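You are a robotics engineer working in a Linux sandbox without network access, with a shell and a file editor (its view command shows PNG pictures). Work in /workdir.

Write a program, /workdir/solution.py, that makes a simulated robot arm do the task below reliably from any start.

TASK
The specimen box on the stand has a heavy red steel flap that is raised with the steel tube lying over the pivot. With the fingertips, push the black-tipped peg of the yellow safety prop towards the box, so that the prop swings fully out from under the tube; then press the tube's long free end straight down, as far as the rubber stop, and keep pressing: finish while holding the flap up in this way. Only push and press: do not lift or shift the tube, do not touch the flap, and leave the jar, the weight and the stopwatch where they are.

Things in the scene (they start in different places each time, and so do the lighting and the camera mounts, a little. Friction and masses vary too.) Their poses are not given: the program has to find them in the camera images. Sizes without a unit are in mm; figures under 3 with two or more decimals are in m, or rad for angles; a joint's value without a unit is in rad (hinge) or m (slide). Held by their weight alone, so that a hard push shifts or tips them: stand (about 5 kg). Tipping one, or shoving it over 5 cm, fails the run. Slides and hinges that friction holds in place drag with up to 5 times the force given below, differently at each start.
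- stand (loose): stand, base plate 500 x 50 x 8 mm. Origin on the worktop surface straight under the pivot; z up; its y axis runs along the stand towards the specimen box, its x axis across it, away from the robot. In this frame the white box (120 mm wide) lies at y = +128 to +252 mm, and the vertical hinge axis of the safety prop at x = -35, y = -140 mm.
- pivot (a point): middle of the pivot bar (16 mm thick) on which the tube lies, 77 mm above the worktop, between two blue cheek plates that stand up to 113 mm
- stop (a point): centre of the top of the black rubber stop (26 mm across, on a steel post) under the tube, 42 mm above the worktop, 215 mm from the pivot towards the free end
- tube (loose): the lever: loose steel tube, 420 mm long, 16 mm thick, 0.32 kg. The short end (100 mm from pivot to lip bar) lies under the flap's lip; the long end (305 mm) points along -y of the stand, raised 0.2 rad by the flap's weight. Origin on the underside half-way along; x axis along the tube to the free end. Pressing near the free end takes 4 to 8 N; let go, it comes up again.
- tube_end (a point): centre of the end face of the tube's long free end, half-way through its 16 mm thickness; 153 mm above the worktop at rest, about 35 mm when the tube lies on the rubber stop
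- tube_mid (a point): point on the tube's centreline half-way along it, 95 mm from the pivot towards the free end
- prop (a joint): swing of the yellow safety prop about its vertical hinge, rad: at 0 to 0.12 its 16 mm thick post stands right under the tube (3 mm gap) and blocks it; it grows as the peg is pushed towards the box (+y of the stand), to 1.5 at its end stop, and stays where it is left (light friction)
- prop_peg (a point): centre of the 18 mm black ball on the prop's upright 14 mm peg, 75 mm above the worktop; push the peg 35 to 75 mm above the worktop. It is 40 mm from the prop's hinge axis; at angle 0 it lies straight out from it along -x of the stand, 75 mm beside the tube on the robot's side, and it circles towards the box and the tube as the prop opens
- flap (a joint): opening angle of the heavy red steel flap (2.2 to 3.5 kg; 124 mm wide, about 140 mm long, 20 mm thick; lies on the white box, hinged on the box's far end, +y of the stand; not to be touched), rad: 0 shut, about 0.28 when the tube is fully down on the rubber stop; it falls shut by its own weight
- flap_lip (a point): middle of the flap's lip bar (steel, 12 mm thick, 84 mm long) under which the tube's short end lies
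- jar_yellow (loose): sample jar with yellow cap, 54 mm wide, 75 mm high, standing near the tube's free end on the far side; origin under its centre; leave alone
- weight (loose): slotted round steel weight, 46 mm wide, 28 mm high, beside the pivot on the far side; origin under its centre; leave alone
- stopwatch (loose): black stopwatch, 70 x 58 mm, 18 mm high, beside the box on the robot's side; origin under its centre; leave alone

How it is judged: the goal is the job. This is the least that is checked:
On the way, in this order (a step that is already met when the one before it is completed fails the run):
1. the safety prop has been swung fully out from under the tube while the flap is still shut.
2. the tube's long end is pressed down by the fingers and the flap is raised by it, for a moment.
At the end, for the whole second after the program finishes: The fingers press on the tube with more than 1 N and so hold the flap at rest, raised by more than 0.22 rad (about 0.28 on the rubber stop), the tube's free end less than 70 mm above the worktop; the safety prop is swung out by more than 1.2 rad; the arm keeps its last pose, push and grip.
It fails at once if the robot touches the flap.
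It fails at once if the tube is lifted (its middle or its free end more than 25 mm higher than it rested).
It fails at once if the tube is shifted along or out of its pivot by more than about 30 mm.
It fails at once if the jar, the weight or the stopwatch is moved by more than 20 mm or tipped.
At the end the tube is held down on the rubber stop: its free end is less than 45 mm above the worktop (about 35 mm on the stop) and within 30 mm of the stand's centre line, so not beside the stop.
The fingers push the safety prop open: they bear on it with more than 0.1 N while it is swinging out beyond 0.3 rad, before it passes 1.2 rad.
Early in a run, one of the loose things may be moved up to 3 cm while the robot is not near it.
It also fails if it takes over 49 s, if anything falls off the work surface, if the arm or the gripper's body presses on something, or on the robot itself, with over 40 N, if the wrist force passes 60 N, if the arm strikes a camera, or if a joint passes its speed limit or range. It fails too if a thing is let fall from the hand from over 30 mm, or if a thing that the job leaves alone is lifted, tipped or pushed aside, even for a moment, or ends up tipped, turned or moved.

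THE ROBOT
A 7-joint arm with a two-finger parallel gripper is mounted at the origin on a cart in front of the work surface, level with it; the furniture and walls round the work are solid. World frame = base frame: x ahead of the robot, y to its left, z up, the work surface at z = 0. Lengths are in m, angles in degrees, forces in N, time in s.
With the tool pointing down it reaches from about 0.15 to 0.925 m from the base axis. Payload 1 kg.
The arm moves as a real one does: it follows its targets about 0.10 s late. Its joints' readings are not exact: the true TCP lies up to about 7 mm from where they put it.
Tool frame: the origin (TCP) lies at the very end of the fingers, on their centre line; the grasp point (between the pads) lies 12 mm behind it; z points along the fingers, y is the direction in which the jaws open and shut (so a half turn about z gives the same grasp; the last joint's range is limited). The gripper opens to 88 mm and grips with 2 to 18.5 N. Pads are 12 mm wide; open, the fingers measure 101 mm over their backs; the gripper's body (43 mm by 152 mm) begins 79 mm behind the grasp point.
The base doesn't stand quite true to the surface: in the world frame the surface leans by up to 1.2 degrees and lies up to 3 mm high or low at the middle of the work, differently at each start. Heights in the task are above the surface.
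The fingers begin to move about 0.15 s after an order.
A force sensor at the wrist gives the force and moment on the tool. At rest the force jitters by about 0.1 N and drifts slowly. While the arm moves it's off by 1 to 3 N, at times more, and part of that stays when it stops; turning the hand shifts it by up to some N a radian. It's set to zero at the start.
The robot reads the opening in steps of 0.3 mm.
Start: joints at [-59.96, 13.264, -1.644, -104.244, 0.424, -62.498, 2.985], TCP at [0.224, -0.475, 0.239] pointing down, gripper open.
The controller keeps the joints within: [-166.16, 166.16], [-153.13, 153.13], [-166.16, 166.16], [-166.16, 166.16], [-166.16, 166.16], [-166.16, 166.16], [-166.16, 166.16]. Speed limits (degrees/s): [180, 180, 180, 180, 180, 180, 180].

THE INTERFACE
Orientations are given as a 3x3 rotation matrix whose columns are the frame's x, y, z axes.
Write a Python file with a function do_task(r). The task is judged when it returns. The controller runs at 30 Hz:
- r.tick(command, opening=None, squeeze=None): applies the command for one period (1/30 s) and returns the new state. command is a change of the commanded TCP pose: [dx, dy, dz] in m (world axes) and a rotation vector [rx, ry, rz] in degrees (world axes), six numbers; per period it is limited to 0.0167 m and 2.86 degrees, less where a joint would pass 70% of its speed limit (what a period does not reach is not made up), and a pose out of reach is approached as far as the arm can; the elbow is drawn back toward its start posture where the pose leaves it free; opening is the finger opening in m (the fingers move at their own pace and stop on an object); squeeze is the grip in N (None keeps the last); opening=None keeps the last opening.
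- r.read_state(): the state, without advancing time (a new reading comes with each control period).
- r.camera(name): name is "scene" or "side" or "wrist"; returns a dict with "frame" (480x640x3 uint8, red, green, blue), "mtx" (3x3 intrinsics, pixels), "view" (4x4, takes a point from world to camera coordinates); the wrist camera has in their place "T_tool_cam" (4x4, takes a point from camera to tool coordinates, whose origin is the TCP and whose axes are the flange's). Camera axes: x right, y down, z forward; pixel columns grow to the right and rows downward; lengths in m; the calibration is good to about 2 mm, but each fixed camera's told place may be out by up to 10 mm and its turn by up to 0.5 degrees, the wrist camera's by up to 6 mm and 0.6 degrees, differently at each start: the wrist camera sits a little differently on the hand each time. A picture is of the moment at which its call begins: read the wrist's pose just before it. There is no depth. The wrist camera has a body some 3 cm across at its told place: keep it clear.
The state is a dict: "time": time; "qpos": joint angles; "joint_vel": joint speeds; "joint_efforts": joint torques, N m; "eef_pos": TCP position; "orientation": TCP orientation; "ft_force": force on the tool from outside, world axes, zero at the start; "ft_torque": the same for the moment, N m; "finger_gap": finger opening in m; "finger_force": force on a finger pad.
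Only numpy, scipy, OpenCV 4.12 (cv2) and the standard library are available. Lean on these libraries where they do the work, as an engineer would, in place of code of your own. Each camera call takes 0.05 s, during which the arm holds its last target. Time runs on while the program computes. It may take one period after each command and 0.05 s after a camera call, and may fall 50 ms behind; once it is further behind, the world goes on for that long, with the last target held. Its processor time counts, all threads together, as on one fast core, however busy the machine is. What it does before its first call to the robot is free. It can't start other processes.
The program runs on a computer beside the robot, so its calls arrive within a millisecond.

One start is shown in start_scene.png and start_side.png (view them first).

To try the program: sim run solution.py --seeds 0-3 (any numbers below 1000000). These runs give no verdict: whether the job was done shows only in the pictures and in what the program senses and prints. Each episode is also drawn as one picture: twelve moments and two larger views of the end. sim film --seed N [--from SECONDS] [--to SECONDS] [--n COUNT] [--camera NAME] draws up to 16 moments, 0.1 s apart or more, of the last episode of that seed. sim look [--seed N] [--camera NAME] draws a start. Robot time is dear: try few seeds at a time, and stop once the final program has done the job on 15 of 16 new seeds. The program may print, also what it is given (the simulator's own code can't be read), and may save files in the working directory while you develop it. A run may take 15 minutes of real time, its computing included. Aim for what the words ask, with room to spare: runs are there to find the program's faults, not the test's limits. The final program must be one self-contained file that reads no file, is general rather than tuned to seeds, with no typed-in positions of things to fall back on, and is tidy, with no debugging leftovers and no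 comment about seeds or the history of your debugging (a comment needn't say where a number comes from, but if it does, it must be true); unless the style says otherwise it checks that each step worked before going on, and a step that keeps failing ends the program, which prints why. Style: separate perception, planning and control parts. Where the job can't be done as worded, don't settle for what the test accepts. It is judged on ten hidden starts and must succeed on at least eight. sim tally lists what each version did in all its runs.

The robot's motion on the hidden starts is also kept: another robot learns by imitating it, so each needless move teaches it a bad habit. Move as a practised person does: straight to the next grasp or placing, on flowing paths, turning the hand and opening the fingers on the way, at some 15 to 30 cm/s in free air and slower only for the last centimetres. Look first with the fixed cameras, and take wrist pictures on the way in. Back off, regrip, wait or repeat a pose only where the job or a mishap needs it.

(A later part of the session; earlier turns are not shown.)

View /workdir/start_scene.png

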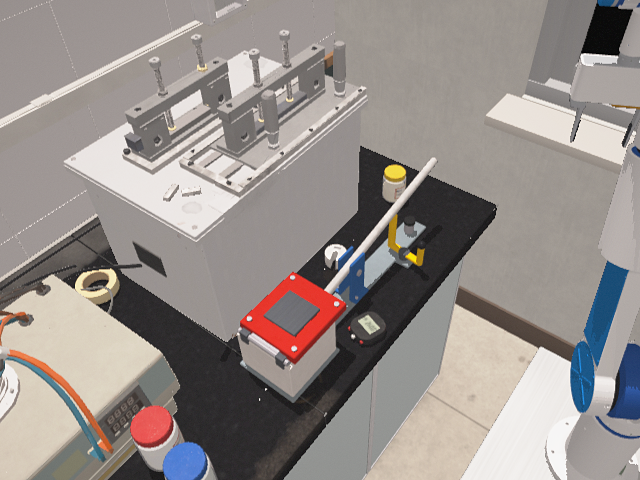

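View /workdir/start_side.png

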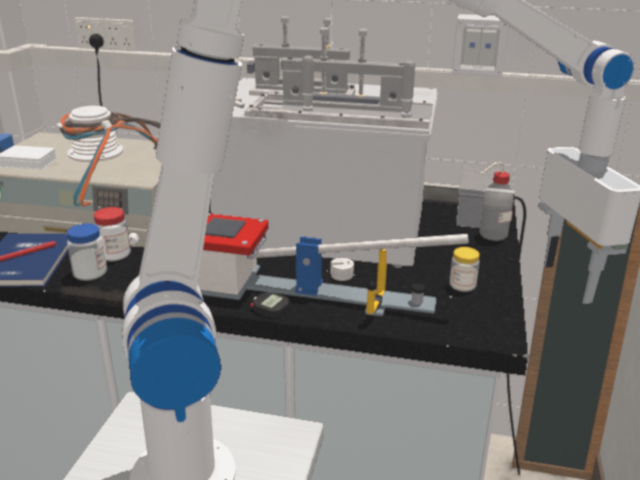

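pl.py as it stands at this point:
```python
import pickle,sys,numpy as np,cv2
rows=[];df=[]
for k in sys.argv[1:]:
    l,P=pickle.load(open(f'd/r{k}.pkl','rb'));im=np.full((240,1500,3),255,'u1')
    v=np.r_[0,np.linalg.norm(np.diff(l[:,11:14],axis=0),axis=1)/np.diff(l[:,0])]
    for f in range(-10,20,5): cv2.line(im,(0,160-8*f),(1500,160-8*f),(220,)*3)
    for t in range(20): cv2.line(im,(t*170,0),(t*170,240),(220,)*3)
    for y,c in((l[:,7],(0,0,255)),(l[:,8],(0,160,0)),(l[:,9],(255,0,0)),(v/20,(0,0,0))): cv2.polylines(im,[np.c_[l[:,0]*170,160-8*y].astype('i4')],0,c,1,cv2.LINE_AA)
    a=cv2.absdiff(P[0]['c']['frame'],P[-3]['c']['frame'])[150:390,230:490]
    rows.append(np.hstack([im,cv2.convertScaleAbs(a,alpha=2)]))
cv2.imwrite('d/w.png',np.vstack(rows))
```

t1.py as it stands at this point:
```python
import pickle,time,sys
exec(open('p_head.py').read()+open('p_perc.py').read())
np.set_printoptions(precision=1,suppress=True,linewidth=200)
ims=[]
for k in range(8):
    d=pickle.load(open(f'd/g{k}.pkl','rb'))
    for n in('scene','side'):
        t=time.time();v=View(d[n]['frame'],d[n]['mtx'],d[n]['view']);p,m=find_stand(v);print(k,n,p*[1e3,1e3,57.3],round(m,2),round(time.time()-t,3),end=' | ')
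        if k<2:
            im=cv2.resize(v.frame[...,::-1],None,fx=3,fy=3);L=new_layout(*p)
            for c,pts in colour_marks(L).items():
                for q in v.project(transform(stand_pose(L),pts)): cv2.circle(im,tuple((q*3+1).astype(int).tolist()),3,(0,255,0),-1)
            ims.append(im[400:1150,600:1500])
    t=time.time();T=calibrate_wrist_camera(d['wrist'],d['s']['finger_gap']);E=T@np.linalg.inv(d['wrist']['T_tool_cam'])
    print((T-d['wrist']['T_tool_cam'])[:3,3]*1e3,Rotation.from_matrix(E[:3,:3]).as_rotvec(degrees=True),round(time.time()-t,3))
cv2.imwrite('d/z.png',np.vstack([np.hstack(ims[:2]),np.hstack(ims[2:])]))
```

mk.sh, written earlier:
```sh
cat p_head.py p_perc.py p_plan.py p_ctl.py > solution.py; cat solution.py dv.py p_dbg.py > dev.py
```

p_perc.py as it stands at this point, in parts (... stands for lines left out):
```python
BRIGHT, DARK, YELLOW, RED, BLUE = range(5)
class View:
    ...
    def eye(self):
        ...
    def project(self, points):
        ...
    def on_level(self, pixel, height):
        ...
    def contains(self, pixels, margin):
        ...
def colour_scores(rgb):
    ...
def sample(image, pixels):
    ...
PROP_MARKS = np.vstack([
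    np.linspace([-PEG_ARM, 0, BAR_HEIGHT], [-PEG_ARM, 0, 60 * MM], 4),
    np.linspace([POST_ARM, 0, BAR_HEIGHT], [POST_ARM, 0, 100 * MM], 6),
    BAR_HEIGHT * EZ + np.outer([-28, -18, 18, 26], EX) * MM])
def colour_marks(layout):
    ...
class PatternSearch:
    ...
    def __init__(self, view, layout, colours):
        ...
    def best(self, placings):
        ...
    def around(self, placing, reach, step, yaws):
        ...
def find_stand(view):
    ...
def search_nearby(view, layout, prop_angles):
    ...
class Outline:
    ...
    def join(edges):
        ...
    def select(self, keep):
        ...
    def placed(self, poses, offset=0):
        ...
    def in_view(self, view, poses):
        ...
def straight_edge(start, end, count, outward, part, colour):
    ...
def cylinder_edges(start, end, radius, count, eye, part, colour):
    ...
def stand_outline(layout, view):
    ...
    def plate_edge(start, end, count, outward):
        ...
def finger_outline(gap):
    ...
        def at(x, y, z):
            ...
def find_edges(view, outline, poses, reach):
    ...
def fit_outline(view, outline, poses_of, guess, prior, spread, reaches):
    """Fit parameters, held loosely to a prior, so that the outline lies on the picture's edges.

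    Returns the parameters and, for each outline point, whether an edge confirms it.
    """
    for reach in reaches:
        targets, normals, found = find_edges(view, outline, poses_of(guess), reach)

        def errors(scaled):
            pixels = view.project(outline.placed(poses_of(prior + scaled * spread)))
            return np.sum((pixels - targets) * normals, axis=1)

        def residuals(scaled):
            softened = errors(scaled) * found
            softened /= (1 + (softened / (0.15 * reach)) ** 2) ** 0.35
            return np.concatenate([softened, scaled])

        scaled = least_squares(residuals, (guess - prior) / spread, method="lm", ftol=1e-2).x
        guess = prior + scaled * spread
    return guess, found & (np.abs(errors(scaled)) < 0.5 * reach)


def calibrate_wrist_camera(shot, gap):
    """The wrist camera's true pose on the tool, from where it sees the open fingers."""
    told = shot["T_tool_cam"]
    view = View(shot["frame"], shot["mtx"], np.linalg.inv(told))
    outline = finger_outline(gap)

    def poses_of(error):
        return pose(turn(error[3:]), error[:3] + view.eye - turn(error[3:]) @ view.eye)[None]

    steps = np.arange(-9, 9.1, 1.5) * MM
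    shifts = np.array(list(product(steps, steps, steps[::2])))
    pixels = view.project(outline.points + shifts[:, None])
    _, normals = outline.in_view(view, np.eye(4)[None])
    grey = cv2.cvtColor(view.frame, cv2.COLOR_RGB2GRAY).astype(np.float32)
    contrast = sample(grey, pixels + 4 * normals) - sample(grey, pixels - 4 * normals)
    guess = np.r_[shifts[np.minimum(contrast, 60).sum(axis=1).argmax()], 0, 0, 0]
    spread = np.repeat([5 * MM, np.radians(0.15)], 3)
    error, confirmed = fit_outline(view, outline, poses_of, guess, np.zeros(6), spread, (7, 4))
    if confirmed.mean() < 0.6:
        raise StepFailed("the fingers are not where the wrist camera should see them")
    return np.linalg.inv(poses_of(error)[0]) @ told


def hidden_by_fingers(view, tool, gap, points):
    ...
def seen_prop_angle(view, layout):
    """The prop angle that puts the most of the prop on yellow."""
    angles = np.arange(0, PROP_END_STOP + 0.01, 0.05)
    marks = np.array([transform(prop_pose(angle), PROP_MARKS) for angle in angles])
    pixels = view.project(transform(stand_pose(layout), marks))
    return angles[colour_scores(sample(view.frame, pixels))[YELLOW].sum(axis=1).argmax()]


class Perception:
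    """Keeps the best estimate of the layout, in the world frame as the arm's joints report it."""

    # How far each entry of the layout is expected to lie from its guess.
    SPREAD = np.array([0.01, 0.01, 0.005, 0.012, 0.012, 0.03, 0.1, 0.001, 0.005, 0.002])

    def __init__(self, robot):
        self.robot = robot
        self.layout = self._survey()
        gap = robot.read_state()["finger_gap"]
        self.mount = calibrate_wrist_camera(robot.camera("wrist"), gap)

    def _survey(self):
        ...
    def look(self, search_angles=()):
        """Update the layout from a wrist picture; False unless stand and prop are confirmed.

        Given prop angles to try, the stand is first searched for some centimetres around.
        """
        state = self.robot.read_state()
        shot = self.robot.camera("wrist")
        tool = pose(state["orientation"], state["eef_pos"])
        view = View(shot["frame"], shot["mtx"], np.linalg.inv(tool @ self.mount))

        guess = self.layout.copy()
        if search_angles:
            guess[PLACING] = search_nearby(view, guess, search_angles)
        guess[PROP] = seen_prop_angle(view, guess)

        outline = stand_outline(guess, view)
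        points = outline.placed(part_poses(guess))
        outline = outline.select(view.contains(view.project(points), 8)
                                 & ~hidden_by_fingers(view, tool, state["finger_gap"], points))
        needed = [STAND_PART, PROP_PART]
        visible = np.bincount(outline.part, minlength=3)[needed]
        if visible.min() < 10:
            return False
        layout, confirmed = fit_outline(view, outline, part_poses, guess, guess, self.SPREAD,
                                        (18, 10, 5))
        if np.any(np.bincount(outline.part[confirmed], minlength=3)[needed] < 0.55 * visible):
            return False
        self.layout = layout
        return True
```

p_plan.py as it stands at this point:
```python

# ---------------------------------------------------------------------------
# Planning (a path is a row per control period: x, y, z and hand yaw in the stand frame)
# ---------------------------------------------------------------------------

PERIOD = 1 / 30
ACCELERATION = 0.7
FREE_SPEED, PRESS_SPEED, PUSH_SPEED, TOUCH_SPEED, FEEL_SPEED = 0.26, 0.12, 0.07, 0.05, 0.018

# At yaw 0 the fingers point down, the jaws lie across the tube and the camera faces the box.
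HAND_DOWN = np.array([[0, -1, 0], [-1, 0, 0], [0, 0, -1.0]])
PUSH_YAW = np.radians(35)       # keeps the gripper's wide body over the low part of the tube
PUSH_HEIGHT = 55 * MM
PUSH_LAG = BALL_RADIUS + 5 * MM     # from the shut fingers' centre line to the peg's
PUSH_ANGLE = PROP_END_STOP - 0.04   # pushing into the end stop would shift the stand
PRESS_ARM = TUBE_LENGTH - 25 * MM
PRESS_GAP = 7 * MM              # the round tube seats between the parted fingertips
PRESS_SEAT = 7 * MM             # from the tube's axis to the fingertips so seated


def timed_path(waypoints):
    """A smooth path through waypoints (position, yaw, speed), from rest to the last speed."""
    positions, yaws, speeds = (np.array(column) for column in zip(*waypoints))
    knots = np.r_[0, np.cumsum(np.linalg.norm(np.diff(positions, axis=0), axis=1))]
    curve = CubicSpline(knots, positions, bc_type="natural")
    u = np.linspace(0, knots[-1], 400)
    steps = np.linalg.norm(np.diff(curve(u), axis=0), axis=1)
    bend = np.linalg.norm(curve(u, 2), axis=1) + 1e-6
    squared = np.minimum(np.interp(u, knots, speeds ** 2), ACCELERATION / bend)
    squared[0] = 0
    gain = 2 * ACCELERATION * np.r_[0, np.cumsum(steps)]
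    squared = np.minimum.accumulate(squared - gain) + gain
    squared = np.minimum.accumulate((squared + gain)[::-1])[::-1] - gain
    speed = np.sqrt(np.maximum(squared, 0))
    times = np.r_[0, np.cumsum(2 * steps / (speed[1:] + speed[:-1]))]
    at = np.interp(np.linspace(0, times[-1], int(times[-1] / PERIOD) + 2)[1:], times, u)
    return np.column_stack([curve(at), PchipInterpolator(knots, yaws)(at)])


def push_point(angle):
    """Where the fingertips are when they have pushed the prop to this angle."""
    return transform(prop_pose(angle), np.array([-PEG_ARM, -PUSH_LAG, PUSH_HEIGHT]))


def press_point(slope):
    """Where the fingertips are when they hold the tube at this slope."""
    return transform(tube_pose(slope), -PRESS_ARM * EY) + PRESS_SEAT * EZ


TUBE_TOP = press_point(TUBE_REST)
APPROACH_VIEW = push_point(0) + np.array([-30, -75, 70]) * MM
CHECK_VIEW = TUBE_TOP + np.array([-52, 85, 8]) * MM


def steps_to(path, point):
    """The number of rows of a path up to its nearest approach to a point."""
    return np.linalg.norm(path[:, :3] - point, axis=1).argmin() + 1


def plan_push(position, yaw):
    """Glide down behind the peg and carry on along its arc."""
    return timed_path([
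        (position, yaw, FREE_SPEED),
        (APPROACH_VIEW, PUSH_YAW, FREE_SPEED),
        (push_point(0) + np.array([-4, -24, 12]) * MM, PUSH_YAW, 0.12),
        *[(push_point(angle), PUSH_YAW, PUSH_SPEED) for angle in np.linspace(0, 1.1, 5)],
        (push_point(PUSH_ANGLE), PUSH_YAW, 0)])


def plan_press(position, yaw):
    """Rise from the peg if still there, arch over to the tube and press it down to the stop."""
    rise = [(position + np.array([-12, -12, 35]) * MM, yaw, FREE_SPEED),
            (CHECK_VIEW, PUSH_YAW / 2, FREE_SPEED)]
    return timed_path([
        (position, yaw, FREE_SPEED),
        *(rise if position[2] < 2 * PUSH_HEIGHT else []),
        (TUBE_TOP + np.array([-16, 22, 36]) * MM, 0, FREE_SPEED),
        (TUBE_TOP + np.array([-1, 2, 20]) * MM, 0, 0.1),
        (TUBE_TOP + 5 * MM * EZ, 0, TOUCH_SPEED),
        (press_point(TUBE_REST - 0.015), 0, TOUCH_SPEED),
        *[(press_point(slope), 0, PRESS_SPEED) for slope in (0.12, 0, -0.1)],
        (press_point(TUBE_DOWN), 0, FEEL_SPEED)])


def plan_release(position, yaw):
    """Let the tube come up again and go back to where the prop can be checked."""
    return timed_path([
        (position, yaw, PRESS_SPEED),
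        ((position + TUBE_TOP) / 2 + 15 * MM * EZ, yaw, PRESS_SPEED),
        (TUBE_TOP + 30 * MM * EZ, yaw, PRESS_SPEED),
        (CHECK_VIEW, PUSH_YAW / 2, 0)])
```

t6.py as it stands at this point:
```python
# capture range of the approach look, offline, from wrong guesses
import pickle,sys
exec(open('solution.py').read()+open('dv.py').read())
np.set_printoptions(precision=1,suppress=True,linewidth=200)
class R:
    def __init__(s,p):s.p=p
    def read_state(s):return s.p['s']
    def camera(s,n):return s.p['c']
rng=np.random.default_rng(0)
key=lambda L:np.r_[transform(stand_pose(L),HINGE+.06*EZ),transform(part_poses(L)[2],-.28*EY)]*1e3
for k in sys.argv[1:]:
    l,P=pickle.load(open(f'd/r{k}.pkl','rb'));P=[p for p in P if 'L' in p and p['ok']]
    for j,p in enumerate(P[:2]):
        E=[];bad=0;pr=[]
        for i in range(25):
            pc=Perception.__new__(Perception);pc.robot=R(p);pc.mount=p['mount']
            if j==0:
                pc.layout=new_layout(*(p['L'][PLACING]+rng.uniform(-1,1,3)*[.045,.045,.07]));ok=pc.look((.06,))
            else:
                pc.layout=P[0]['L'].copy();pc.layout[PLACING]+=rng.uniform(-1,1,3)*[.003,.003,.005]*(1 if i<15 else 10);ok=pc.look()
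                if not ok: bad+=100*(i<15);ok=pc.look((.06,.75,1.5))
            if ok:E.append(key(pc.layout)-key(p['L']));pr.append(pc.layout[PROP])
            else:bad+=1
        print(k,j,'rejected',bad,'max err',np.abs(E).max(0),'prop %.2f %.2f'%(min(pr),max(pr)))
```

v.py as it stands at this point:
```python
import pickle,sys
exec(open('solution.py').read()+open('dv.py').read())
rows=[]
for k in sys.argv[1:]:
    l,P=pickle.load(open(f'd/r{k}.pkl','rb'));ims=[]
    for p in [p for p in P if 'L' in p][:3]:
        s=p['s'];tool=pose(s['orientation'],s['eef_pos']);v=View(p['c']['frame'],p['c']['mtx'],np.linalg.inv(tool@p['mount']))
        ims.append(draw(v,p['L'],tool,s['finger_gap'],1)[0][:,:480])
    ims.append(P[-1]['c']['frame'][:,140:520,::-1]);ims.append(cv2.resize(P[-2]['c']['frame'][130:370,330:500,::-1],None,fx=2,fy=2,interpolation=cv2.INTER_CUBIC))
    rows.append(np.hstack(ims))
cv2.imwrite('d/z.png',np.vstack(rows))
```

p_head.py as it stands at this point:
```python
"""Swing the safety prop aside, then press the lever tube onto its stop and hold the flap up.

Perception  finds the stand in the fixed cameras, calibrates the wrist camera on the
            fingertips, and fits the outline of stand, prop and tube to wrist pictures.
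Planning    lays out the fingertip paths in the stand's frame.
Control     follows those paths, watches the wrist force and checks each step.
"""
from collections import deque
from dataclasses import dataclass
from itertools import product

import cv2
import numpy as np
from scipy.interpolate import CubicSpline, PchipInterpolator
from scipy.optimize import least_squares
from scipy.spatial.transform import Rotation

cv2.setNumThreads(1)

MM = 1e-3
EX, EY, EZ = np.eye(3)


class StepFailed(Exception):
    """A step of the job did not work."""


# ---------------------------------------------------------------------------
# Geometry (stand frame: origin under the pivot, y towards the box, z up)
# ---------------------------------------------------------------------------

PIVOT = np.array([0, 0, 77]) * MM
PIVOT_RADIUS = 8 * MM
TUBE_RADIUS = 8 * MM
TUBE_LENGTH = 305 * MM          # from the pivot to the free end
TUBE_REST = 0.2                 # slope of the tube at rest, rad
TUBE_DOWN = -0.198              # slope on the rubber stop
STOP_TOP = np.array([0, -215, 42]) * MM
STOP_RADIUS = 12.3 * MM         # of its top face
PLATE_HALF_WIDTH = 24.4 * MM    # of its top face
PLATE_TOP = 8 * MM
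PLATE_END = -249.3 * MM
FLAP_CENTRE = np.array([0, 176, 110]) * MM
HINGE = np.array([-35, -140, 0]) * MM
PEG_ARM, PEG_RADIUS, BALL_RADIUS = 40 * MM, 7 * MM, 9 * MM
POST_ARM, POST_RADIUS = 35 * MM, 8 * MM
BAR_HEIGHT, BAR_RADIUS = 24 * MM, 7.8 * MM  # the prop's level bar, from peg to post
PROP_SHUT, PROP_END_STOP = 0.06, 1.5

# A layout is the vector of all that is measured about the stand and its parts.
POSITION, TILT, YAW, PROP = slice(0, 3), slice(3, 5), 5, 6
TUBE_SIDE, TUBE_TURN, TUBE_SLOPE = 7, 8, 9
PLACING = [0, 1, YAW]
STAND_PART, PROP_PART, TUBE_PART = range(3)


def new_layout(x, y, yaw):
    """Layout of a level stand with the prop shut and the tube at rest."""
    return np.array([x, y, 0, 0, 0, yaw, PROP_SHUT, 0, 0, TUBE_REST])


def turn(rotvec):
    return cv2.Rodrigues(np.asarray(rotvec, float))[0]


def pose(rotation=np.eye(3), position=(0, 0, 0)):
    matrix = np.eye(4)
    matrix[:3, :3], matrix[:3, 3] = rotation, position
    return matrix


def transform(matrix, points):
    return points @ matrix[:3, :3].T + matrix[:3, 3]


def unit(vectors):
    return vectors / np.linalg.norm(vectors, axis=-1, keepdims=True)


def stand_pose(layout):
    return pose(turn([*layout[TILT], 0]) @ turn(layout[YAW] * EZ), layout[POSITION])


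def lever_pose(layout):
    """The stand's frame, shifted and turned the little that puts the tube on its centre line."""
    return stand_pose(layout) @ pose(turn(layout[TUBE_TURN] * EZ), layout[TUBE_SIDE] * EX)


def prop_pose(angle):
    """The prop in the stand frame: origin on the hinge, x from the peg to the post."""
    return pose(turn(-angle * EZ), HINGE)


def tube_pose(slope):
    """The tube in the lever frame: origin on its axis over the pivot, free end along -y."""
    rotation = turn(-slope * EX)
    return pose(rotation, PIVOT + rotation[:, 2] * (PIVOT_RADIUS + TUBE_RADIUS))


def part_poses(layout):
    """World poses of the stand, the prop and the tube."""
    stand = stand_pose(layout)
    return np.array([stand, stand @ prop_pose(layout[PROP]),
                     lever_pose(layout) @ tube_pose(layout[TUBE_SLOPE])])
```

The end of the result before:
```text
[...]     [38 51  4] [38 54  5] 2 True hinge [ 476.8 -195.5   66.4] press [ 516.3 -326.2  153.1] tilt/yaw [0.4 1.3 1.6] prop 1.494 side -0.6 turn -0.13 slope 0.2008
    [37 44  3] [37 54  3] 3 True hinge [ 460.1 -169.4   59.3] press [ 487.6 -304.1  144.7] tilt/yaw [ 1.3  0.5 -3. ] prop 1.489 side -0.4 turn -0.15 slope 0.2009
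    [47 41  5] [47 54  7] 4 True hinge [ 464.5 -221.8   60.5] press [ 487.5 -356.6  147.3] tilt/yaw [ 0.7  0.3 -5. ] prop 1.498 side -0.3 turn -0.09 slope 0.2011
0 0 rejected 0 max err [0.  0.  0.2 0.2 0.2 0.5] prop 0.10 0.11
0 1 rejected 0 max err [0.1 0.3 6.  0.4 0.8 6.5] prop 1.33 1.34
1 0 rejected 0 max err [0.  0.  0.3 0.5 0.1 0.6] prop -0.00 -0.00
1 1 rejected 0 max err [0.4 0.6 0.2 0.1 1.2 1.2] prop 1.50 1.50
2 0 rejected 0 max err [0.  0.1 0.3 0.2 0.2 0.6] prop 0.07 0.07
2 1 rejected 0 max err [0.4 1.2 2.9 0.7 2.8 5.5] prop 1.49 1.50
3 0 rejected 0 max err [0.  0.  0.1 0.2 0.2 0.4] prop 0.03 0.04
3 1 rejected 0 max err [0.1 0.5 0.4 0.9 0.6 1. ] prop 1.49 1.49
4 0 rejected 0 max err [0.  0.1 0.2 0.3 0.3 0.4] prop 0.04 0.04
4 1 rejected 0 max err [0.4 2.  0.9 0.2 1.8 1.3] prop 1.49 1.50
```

```bash
cd /workdir; python3 - <<'E'
def rep(s,a,b):
    assert s.count(a)==1,a
    return s.replace(a,b)
s=open('p_perc.py').read()
s=rep(s,'''    # How far each entry of the layout is expected to lie from its guess.
    SPREAD = np.array([0.01, 0.01, 0.005, 0.012, 0.012, 0.03, 0.1, 0.001, 0.005, 0.002])
''','''    # How far each entry of the layout is expected to lie from its guess. Once the worktop's
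    # height and lean have been seen from the side, views from overhead should not alter them.
    FIRST_SPREAD = np.array([0.01, 0.01, 0.005, 0.012, 0.012, 0.03, 0.1, 0.001, 0.005, 0.002])
    LATER_SPREAD = np.array([0.01, 0.01, 0.0002, 0.001, 0.001, 0.03, 0.1, 0.0005, 0.005, 0.0005])
''')
s=rep(s,"        self.layout = self._survey()\n","        self.layout, self.spread = self._survey(), self.FIRST_SPREAD\n")
s=rep(s,"self.SPREAD,","self.spread,")
s=rep(s,"        self.layout = layout\n","        self.layout, self.spread = layout, self.LATER_SPREAD\n")
open('p_perc.py','w').write(s)
s=open('p_head.py').read()
s=rep(s,"-0.198 ","-0.19  ");open('p_head.py','w').write(s)
s=open('p_plan.py').read()
s=rep(s,"PRESS_SEAT = 7","PRESS_SEAT = 8");open('p_plan.py','w').write(s)
E
sh mk.sh; sed -i "s/pc.mount=p\['mount'\]$/pc.mount=p['mount'];pc.spread=pc.LATER_SPREAD if j else pc.FIRST_SPREAD/" t6.py; python3 t6.py 0 2 4; sim run dev.py --seeds 4-7 | grep -v drawn; sed -i "s/if 'L' in p\]\[:3\]/if 'L' in p][:2]/" v.py; python3 v.py 5 6 7 8; python3 pl.py 5 6 7 8
```

View /workdir/d/w.png

View /workdir/d/z.png

```text
0 0 rejected 0 max err [0.  0.  0.2 0.2 0.2 0.5] prop 0.10 0.11
0 1 rejected 0 max err [0.2 1.  2.4 0.5 1.6 3.6] prop 1.32 1.33
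2 0 rejected 0 max err [0.  0.1 0.2 0.2 0.3 0.6] prop 0.07 0.07
2 1 rejected 0 max err [0.9 3.  2.  0.5 3.6 0.6] prop 1.49 1.51
4 0 rejected 0 max err [0.  0.1 0.2 0.3 0.3 0.5] prop 0.04 0.04
4 1 rejected 0 max err [0.1 0.2 2.8 0.3 0.7 3.4] prop 1.49 1.49
seed 4: ran (9.24 s, 0.21 s of it while the program computed)
  peaks (forces smoothed over 0.04 s; joint_speed as a share of its limit): {'wrist_N': 14.47, 'joint_speed': 0.26}
  printed:
    look t=1.45 True hinge [ 471.9 -194.2   63.3] press [ 511.4 -325.1  150.8] tilt/yaw [0.3 0.6 1.1] prop 0.068 side 0.2 turn 0.16 slope 0.2011 0.623
    look t=4.21 True hinge [ 472.6 -194.4   63.4] press [ 511.4 -325.4  150.9] tilt/yaw [0.3 0.6 1. ] prop 1.432 side 0.2 turn 0.06 slope 0.2011 0.292
    Done: prop at 1.43 rad, tube held on the stop.
    end 6.7917
    after [   0.7 -279.7   49.9   -0.8   -1.5    9.8    6.9] [   0.6 -279.7   49.9   -0.2   -1.7    9.4    6.9]
    log 6
seed 5: ran (9.61 s, 0.17 s of it while the program computed)
  peaks (forces smoothed over 0.04 s; joint_speed as a share of its limit): {'wrist_N': 15.27, 'joint_speed': 0.25}
  printed:
    look t=1.55 True hinge [ 459.8 -168.6   57.3] press [ 488.1 -302.9  143.5] tilt/yaw [ 0.9  0.3 -3.1] prop 0.035 side 0.1 turn -0.02 slope 0.2010 0.288
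    look t=4.25 True hinge [ 460.  -169.1   57.3] press [ 487.7 -303.4  143.5] tilt/yaw [ 0.9  0.3 -3.1] prop 1.419 side -0.0 turn -0.14 slope 0.2010 0.353
    Done: prop at 1.42 rad, tube held on the stop.
    end 7.1583
    after [   2.9 -278.9   47.7   -0.5    1.6   11.7    6.9] [   2.8 -278.9   47.7   -0.2    1.2   10.9    6.9]
    log 7
seed 6: ran (9.17 s, 0.13 s of it while the program computed)
  peaks (forces smoothed over 0.04 s; joint_speed as a share of its limit): {'wrist_N': 15.2, 'joint_speed': 0.27}
  printed:
    look t=1.42 True hinge [ 466.6 -230.8   62.6] press [ 504.  -363.1  148.5] tilt/yaw [0.7 1.2 0.1] prop 0.032 side 0.1 turn 0.09 slope 0.2003 0.618
    look t=4.20 True hinge [ 467.2 -231.6   62.7] press [ 503.1 -364.   148.6] tilt/yaw [ 0.7  1.2 -0.1] prop 1.444 side -0.1 turn -0.13 slope 0.2003 0.371
    Done: prop at 1.44 rad, tube held on the stop.
    end 6.7167
    after [   0.1 -280.1   49.2   -1.1   -0.4   11.1    6.9] [   0.1 -280.1   49.3   -0.7   -1.    10.8    6.9]
    log 8
seed 7: ran (9.27 s, 0.11 s of it while the program computed)
  peaks (forces smoothed over 0.04 s; joint_speed as a share of its limit): {'wrist_N': 14.15, 'joint_speed': 0.28}
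  printed:
    look t=1.32 True hinge [ 464.2 -259.3   56.2] press [ 500.4 -391.2  143.1] tilt/yaw [0.7 0.1 0.5] prop 0.097 side -0.2 turn -0.01 slope 0.2014 0.092
    look t=3.93 True hinge [ 464.8 -260.2   56.2] press [ 500.8 -392.1  143.1] tilt/yaw [0.7 0.1 0.6] prop 1.443 side -0.2 turn -0.08 slope 0.2013 0.31
    Done: prop at 1.44 rad, tube held on the stop.
    end 6.825
    after [   2.5 -279.2   49.    -1.     2.4   11.4    6.9] [   2.5 -279.2   49.    -0.6    2.1   10.6    6.9]
    log 5
4 run
```

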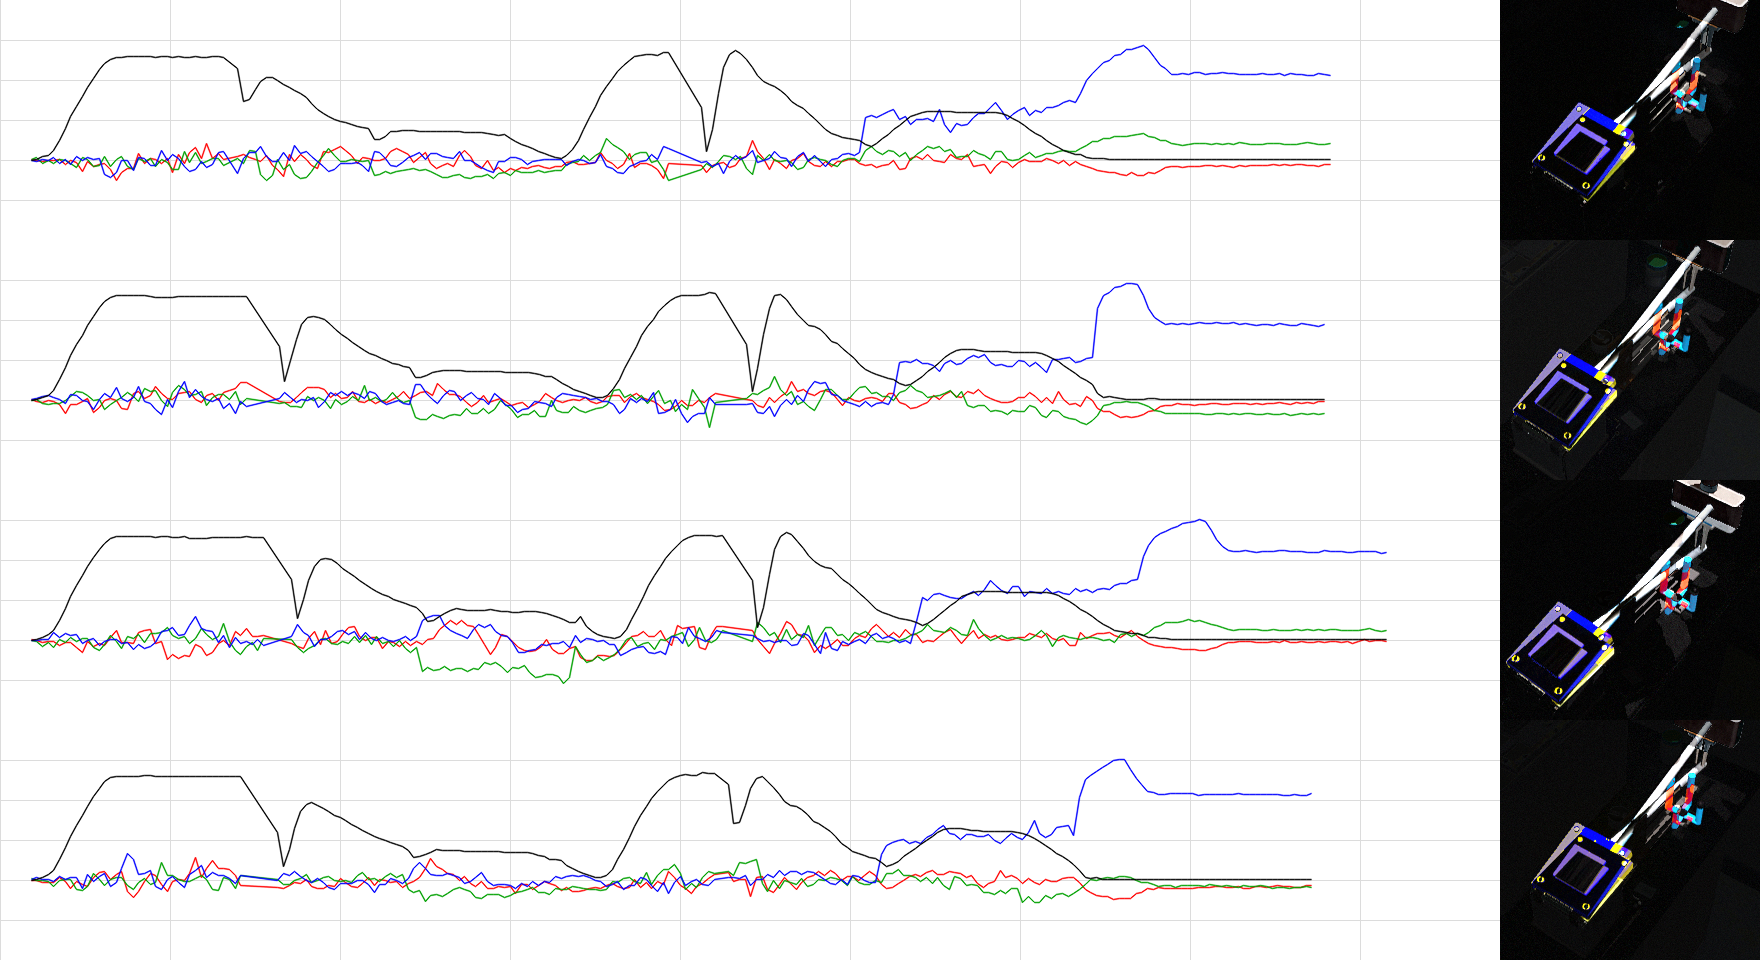

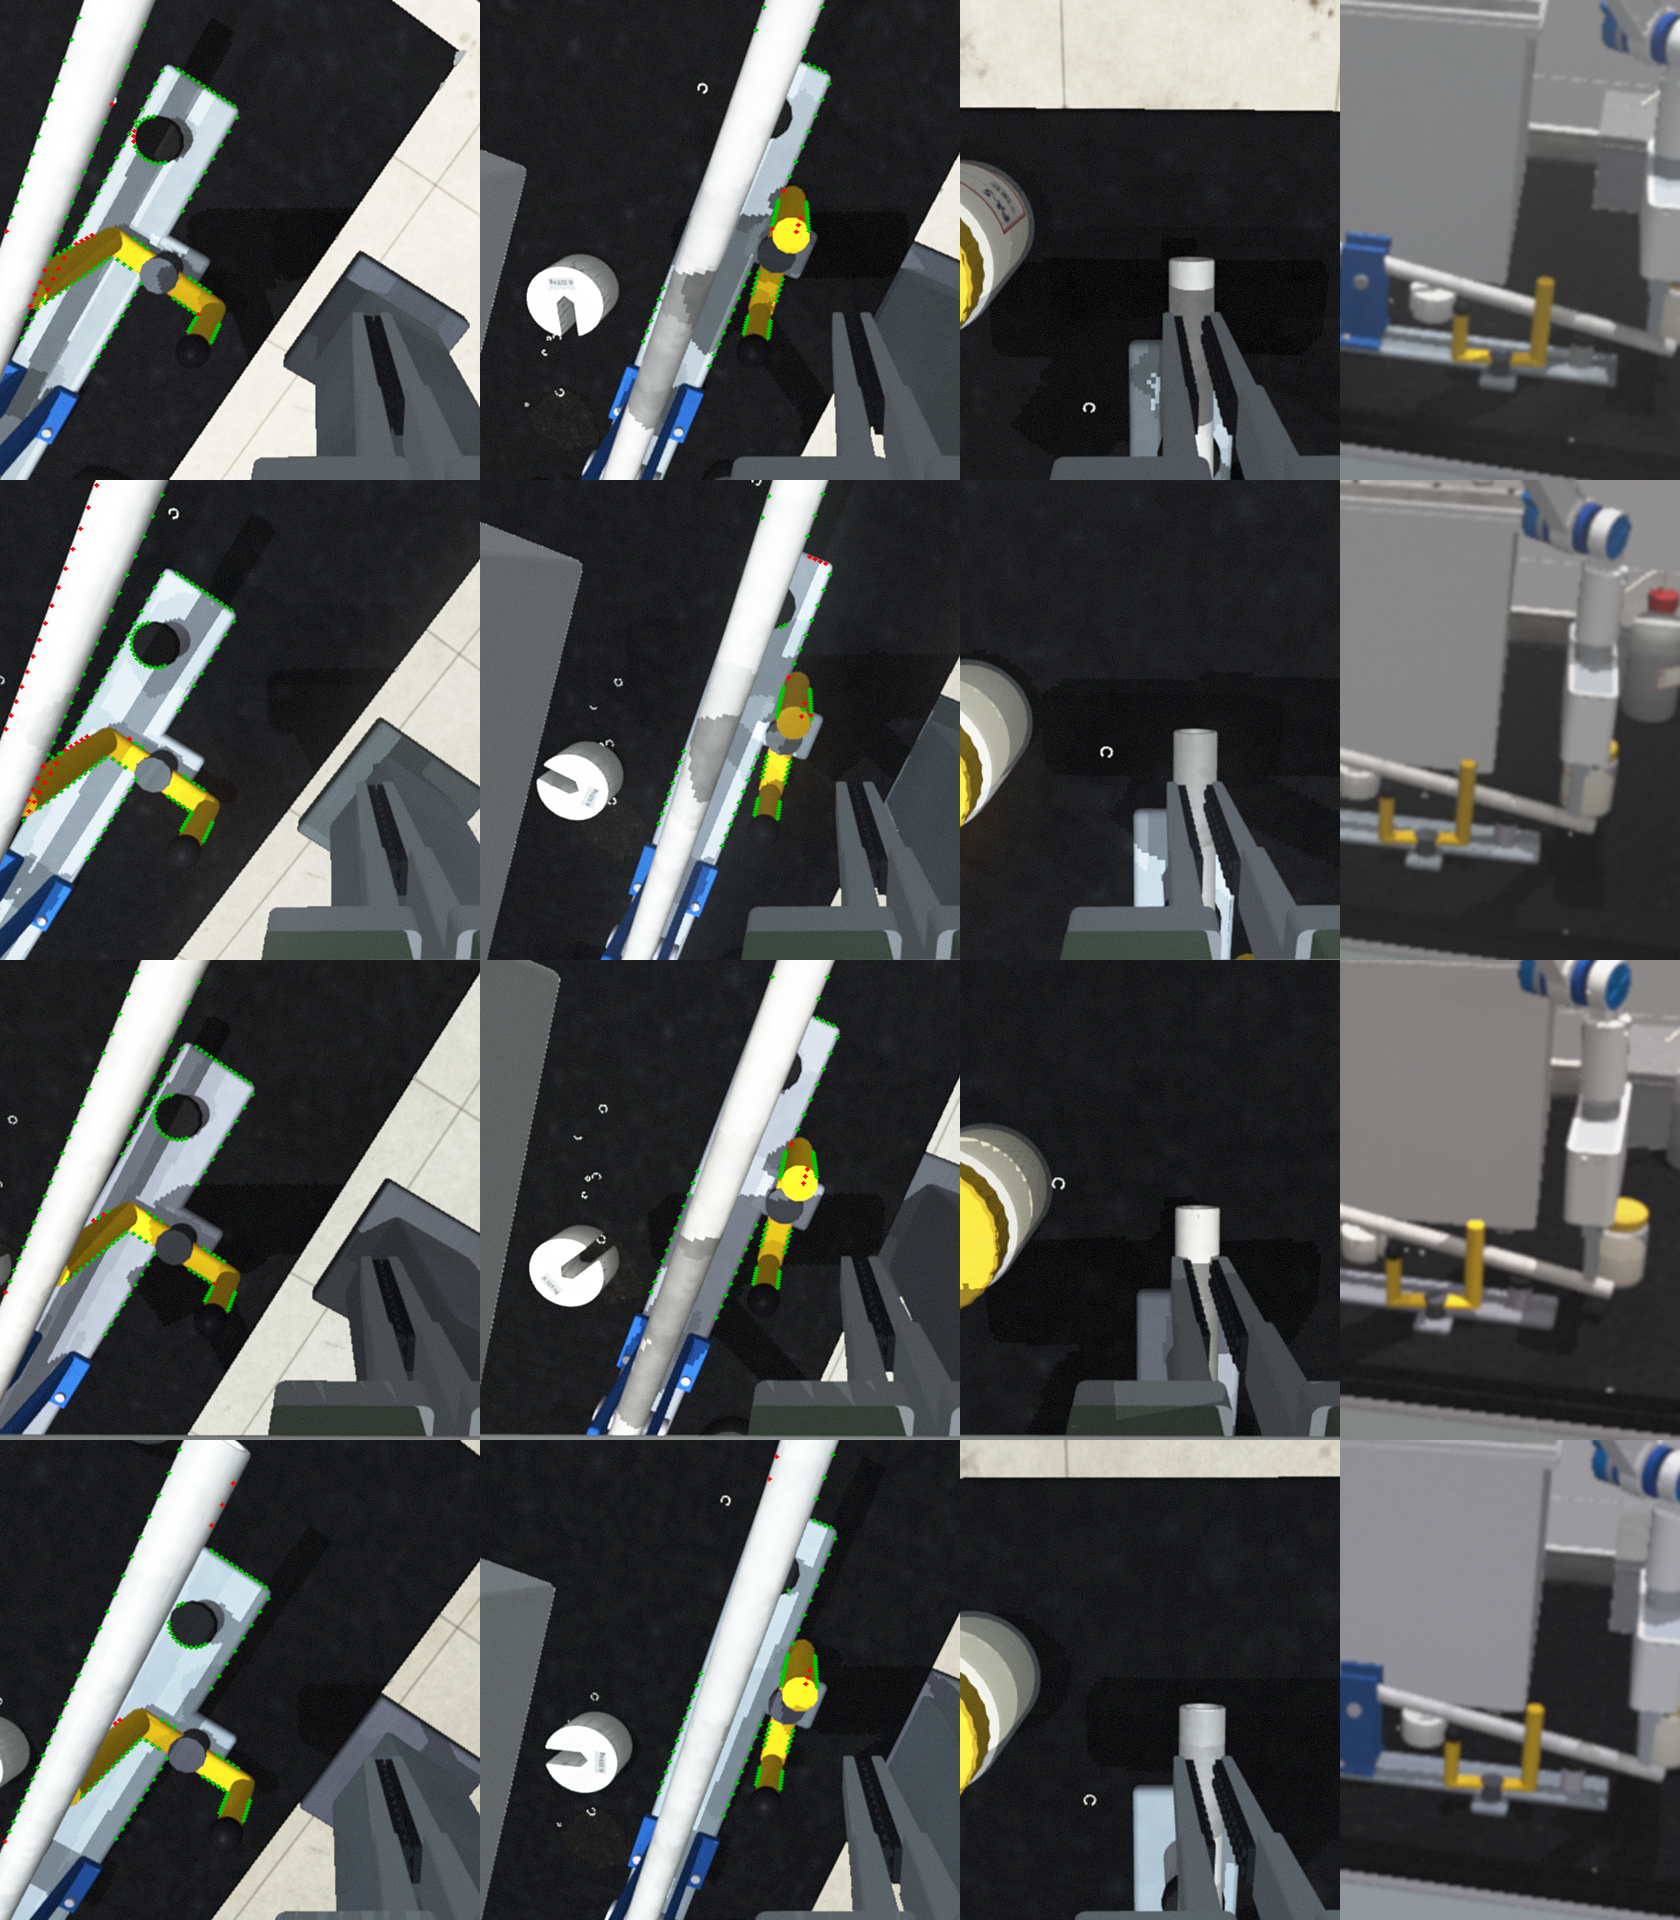

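```bash
cd /workdir; cat > t7.py <<'E'
import pickle,sys,time,cProfile,pstats
exec(open('solution.py').read()+open('dv.py').read())
class R:
    def __init__(s,p):s.p=p
    def read_state(s):return s.p['s']
    def camera(s,n):return s.p['c']
ls=least_squares;N=[]
def least_squares(*a,**k):
    r=ls(*a,**k);N.append(r.nfev);return r
pr=cProfile.Profile()
for prof in(0,1):
  for k in sys.argv[1:]:
    l,P=pickle.load(open(f'd/r{k}.pkl','rb'));P=[p for p in P if 'L' in p and p['ok']]
    pc=Perception.__new__(Perception);pc.mount=P[0]['mount'];pc.spread=pc.FIRST_SPREAD;pc.layout=new_layout(*(P[0]['L'][PLACING]+[.01,.01,.02]))
    for j,p in enumerate(P[:2]):
        pc.robot=R(p);t=time.process_time();w=time.time();N.clear()
        if prof:pr.enable()
        ok=pc.look(() if j else(.06,));pr.disable()
        if not prof:print(k,j,ok,round(time.process_time()-t,3),round(time.time()-w,3),N)
pstats.Stats(pr).sort_stats('cumtime').print_stats(22)
E
python3 t7.py 5 6 7 8; uptime; env | grep -i thread
```

```text
5 0 True 0.082 0.082 [5, 2, 3]
5 1 True 0.053 0.053 [5, 2, 2]
6 0 True 0.106 0.106 [8, 3, 5]
6 1 True 0.063 0.063 [6, 2, 3]
7 0 True 0.081 0.081 [5, 4, 2]
7 1 True 0.069 0.069 [5, 3, 3]
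8 0 True 0.114 0.114 [11, 3, 3]
8 1 True 0.057 0.057 [4, 2, 3]
         143048 function calls (142957 primitive calls) in 0.865 seconds

   Ordered by: cumulative time
   List reduced from 248 to 22 due to restriction <22>

   ncalls  tottime  percall  cumtime  percall filename:lineno(function)
        8    0.002    0.000    0.865    0.108 <string>:439(look)
        8    0.001    0.000    0.727    0.091 <string>:350(fit_outline)
       24    0.000    0.000    0.687    0.029 /workdir/t7.py:8(least_squares)
     1004    0.020    0.000    0.596    0.001 <string>:362(residuals)
     1012    0.011    0.000    0.582    0.001 <string>:358(errors)
     1052    0.016    0.000    0.507    0.000 <string>:100(part_poses)
     7652    0.016    0.000    0.360    0.000 <string>:62(turn)
       24    0.003    0.000    0.345    0.014 {built-in method scipy.optimize._minpack._lmder}
     7652    0.336    0.000    0.336    0.000 {Rodrigues}
     2112    0.044    0.000    0.275    0.000 <string>:80(stand_pose)
     1052    0.016    0.000    0.206    0.000 <string>:84(lever_pose)


 09:12:13 up 26 min,  0 users,  load average: 2.87, 1.33, 0.72
```

```bash
cd /workdir; python3 - <<'E'
def rep(s,a,b):
    assert s.count(a)==1,a
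    return s.replace(a,b)
s=open('p_perc.py').read()
a=s.index("    for reach in reaches:");b=s.index("def calibrate_wrist_camera")
s=s[:a]+'''    scaled = (guess - prior) / spread
    for reach in reaches:
        targets, normals, found = find_edges(view, outline, poses_of(prior + scaled * spread), reach)

        def errors(trial):
            pixels = view.project(outline.placed(poses_of(prior + trial * spread)))
            return np.sum((pixels - targets) * normals, axis=1)

        # One Gauss-Newton step, reweighted so that stray edges lose their say.
        jacobian, start = approx_fprime(scaled, errors, 1e-4), errors(scaled)
        left = start
        for tolerance in reach * np.array([1, 0.5, 0.25, 0.15, 0.15]):
            weighted = jacobian.T * found / (1 + (left / tolerance) ** 2)
            change = np.linalg.solve(weighted @ jacobian + np.eye(len(scaled)),
                                     -weighted @ start - scaled)
            left = start + jacobian @ change
        scaled = scaled + change
    return prior + scaled * spread, found & (np.abs(left) < 0.5 * reach)


'''+s[b:]
open('p_perc.py','w').write(s)
s=open('p_head.py').read()
s=rep(s,"import least_squares","import approx_fprime")
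s=rep(s,"cv2.Rodrigues(np.asarray(rotvec, float))[0]","Rotation.from_rotvec(rotvec).as_matrix()")
open('p_head.py','w').write(s)
E
sh mk.sh; sed -i 's/^ls=least_squares;N/ls=None;N/' t7.py; python3 t7.py 5 6 7 8 | cut -c1-150; python3 t6.py 5 6 7 8 1; python3 t1.py | cut -d'|' -f3
```

```text
5 0 True 0.031 0.031 []
5 1 True 0.012 0.012 []
6 0 True 0.026 0.026 []
6 1 True 0.013 0.013 []
7 0 True 0.026 0.026 []
7 1 True 0.012 0.012 []
8 0 True 0.027 0.027 []
8 1 True 0.013 0.013 []
         53092 function calls in 0.186 seconds

   Ordered by: cumulative time
   List reduced from 206 to 22 due to restriction <22>

   ncalls  tottime  percall  cumtime  percall filename:lineno(function)
        8    0.002    0.000    0.186    0.023 <string>:442(look)
        8    0.004    0.001    0.094    0.012 <string>:350(fit_outline)
        4    0.000    0.000    0.056    0.014 <string>:215(search_nearby)
      288    0.002    0.000    0.052    0.000 <string>:359(errors)
        8    0.000    0.000    0.042    0.005 <string>:194(around)
      328    0.003    0.000    0.041    0.000 <string>:100(part_poses)
        8    0.007    0.001    0.040    0.005 <string>:182(best)
      424    0.016    0.000    0.031    0.000 <string>:125(project)
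      664    0.006    0.000    0.022    0.000 <string>:80(stand_pose)
        8    0.001    0.000    0.022    0.003 <string>:278(stand_outline)
     2584    0.021    0.000    0.021    0.000 <string>:62(turn)
       24    0.005    0.000    0.018    0.001 <string>:334(find_edges)
      760    0.017    0.000    0.017    0.000 <string>:72(transform)
       36    0.008    0.000    0.016    0.000 <string>:139(colour_scores)
      328    0.002    0.000    0.015    0.000 <string>:84(lever_pose)
        4    0.000    0.000    0.014    0.003 <string>:176(__init__)
     1928    0.004    0.000    0.011    0.000 <string>:66(pose)
      588    0.002    0.000    0.010    0.000 <string>:89(prop_pose)


5 0 rejected 0 max err [0.  0.1 0.1 0.  0.1 0. ] prop 0.10 0.10
5 1 rejected 0 max err [0.4 1.2 0.1 0.4 1.1 0.1] prop 1.44 1.45
6 0 rejected 0 max err [0.1 0.1 0.8 0.3 0.2 1.1] prop 0.05 0.06
6 1 rejected 0 max err [0.1 0.4 0.1 0.1 0.4 0.1] prop 1.43 1.43
7 0 rejected 0 max err [0.  0.  0.1 0.1 0.1 0.3] prop 0.03 0.04
7 1 rejected 0 max err [0.1 0.9 0.  1.1 0.8 0. ] prop 1.42 1.42
8 0 rejected 0 max err [0.1 0.1 0.4 0.3 0.4 0.8] prop 0.03 0.03
8 1 rejected 0 max err [0.1 2.8 0.  0.4 2.7 0.1] prop 1.44 1.46
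1 0 rejected 0 max err [0.  0.  0.3 0.5 0.2 0.7] prop -0.00 -0.00
1 1 rejected 0 max err [0.3 0.6 2.7 0.3 0.4 2.2] prop 1.50 1.50
 [ 2.7 -1.8 -0.6] [-0.1  0.   0.1] 0.013
 [ 1.8  4.2 -0.8] [-0.1  0.   0.1] 0.013
 [-0.9 -0.1  0.5] [-0.  0. -0.] 0.012
 [-1.7  0.  -6.3] [-0.1 -0.   0.1] 0.012
 [ 4.  -0.5 -2.5] [ 0.1 -0.  -0.2] 0.012
 [-4.4 -1.2 -4.6] [ 0.  -0.  -0.1] 0.012
 [-0.3 -1.6  2.2] [-0.1 -0.   0.1] 0.012
 [-0.5  1.8  0.3] [-0.1  0.   0.1] 0.012
```

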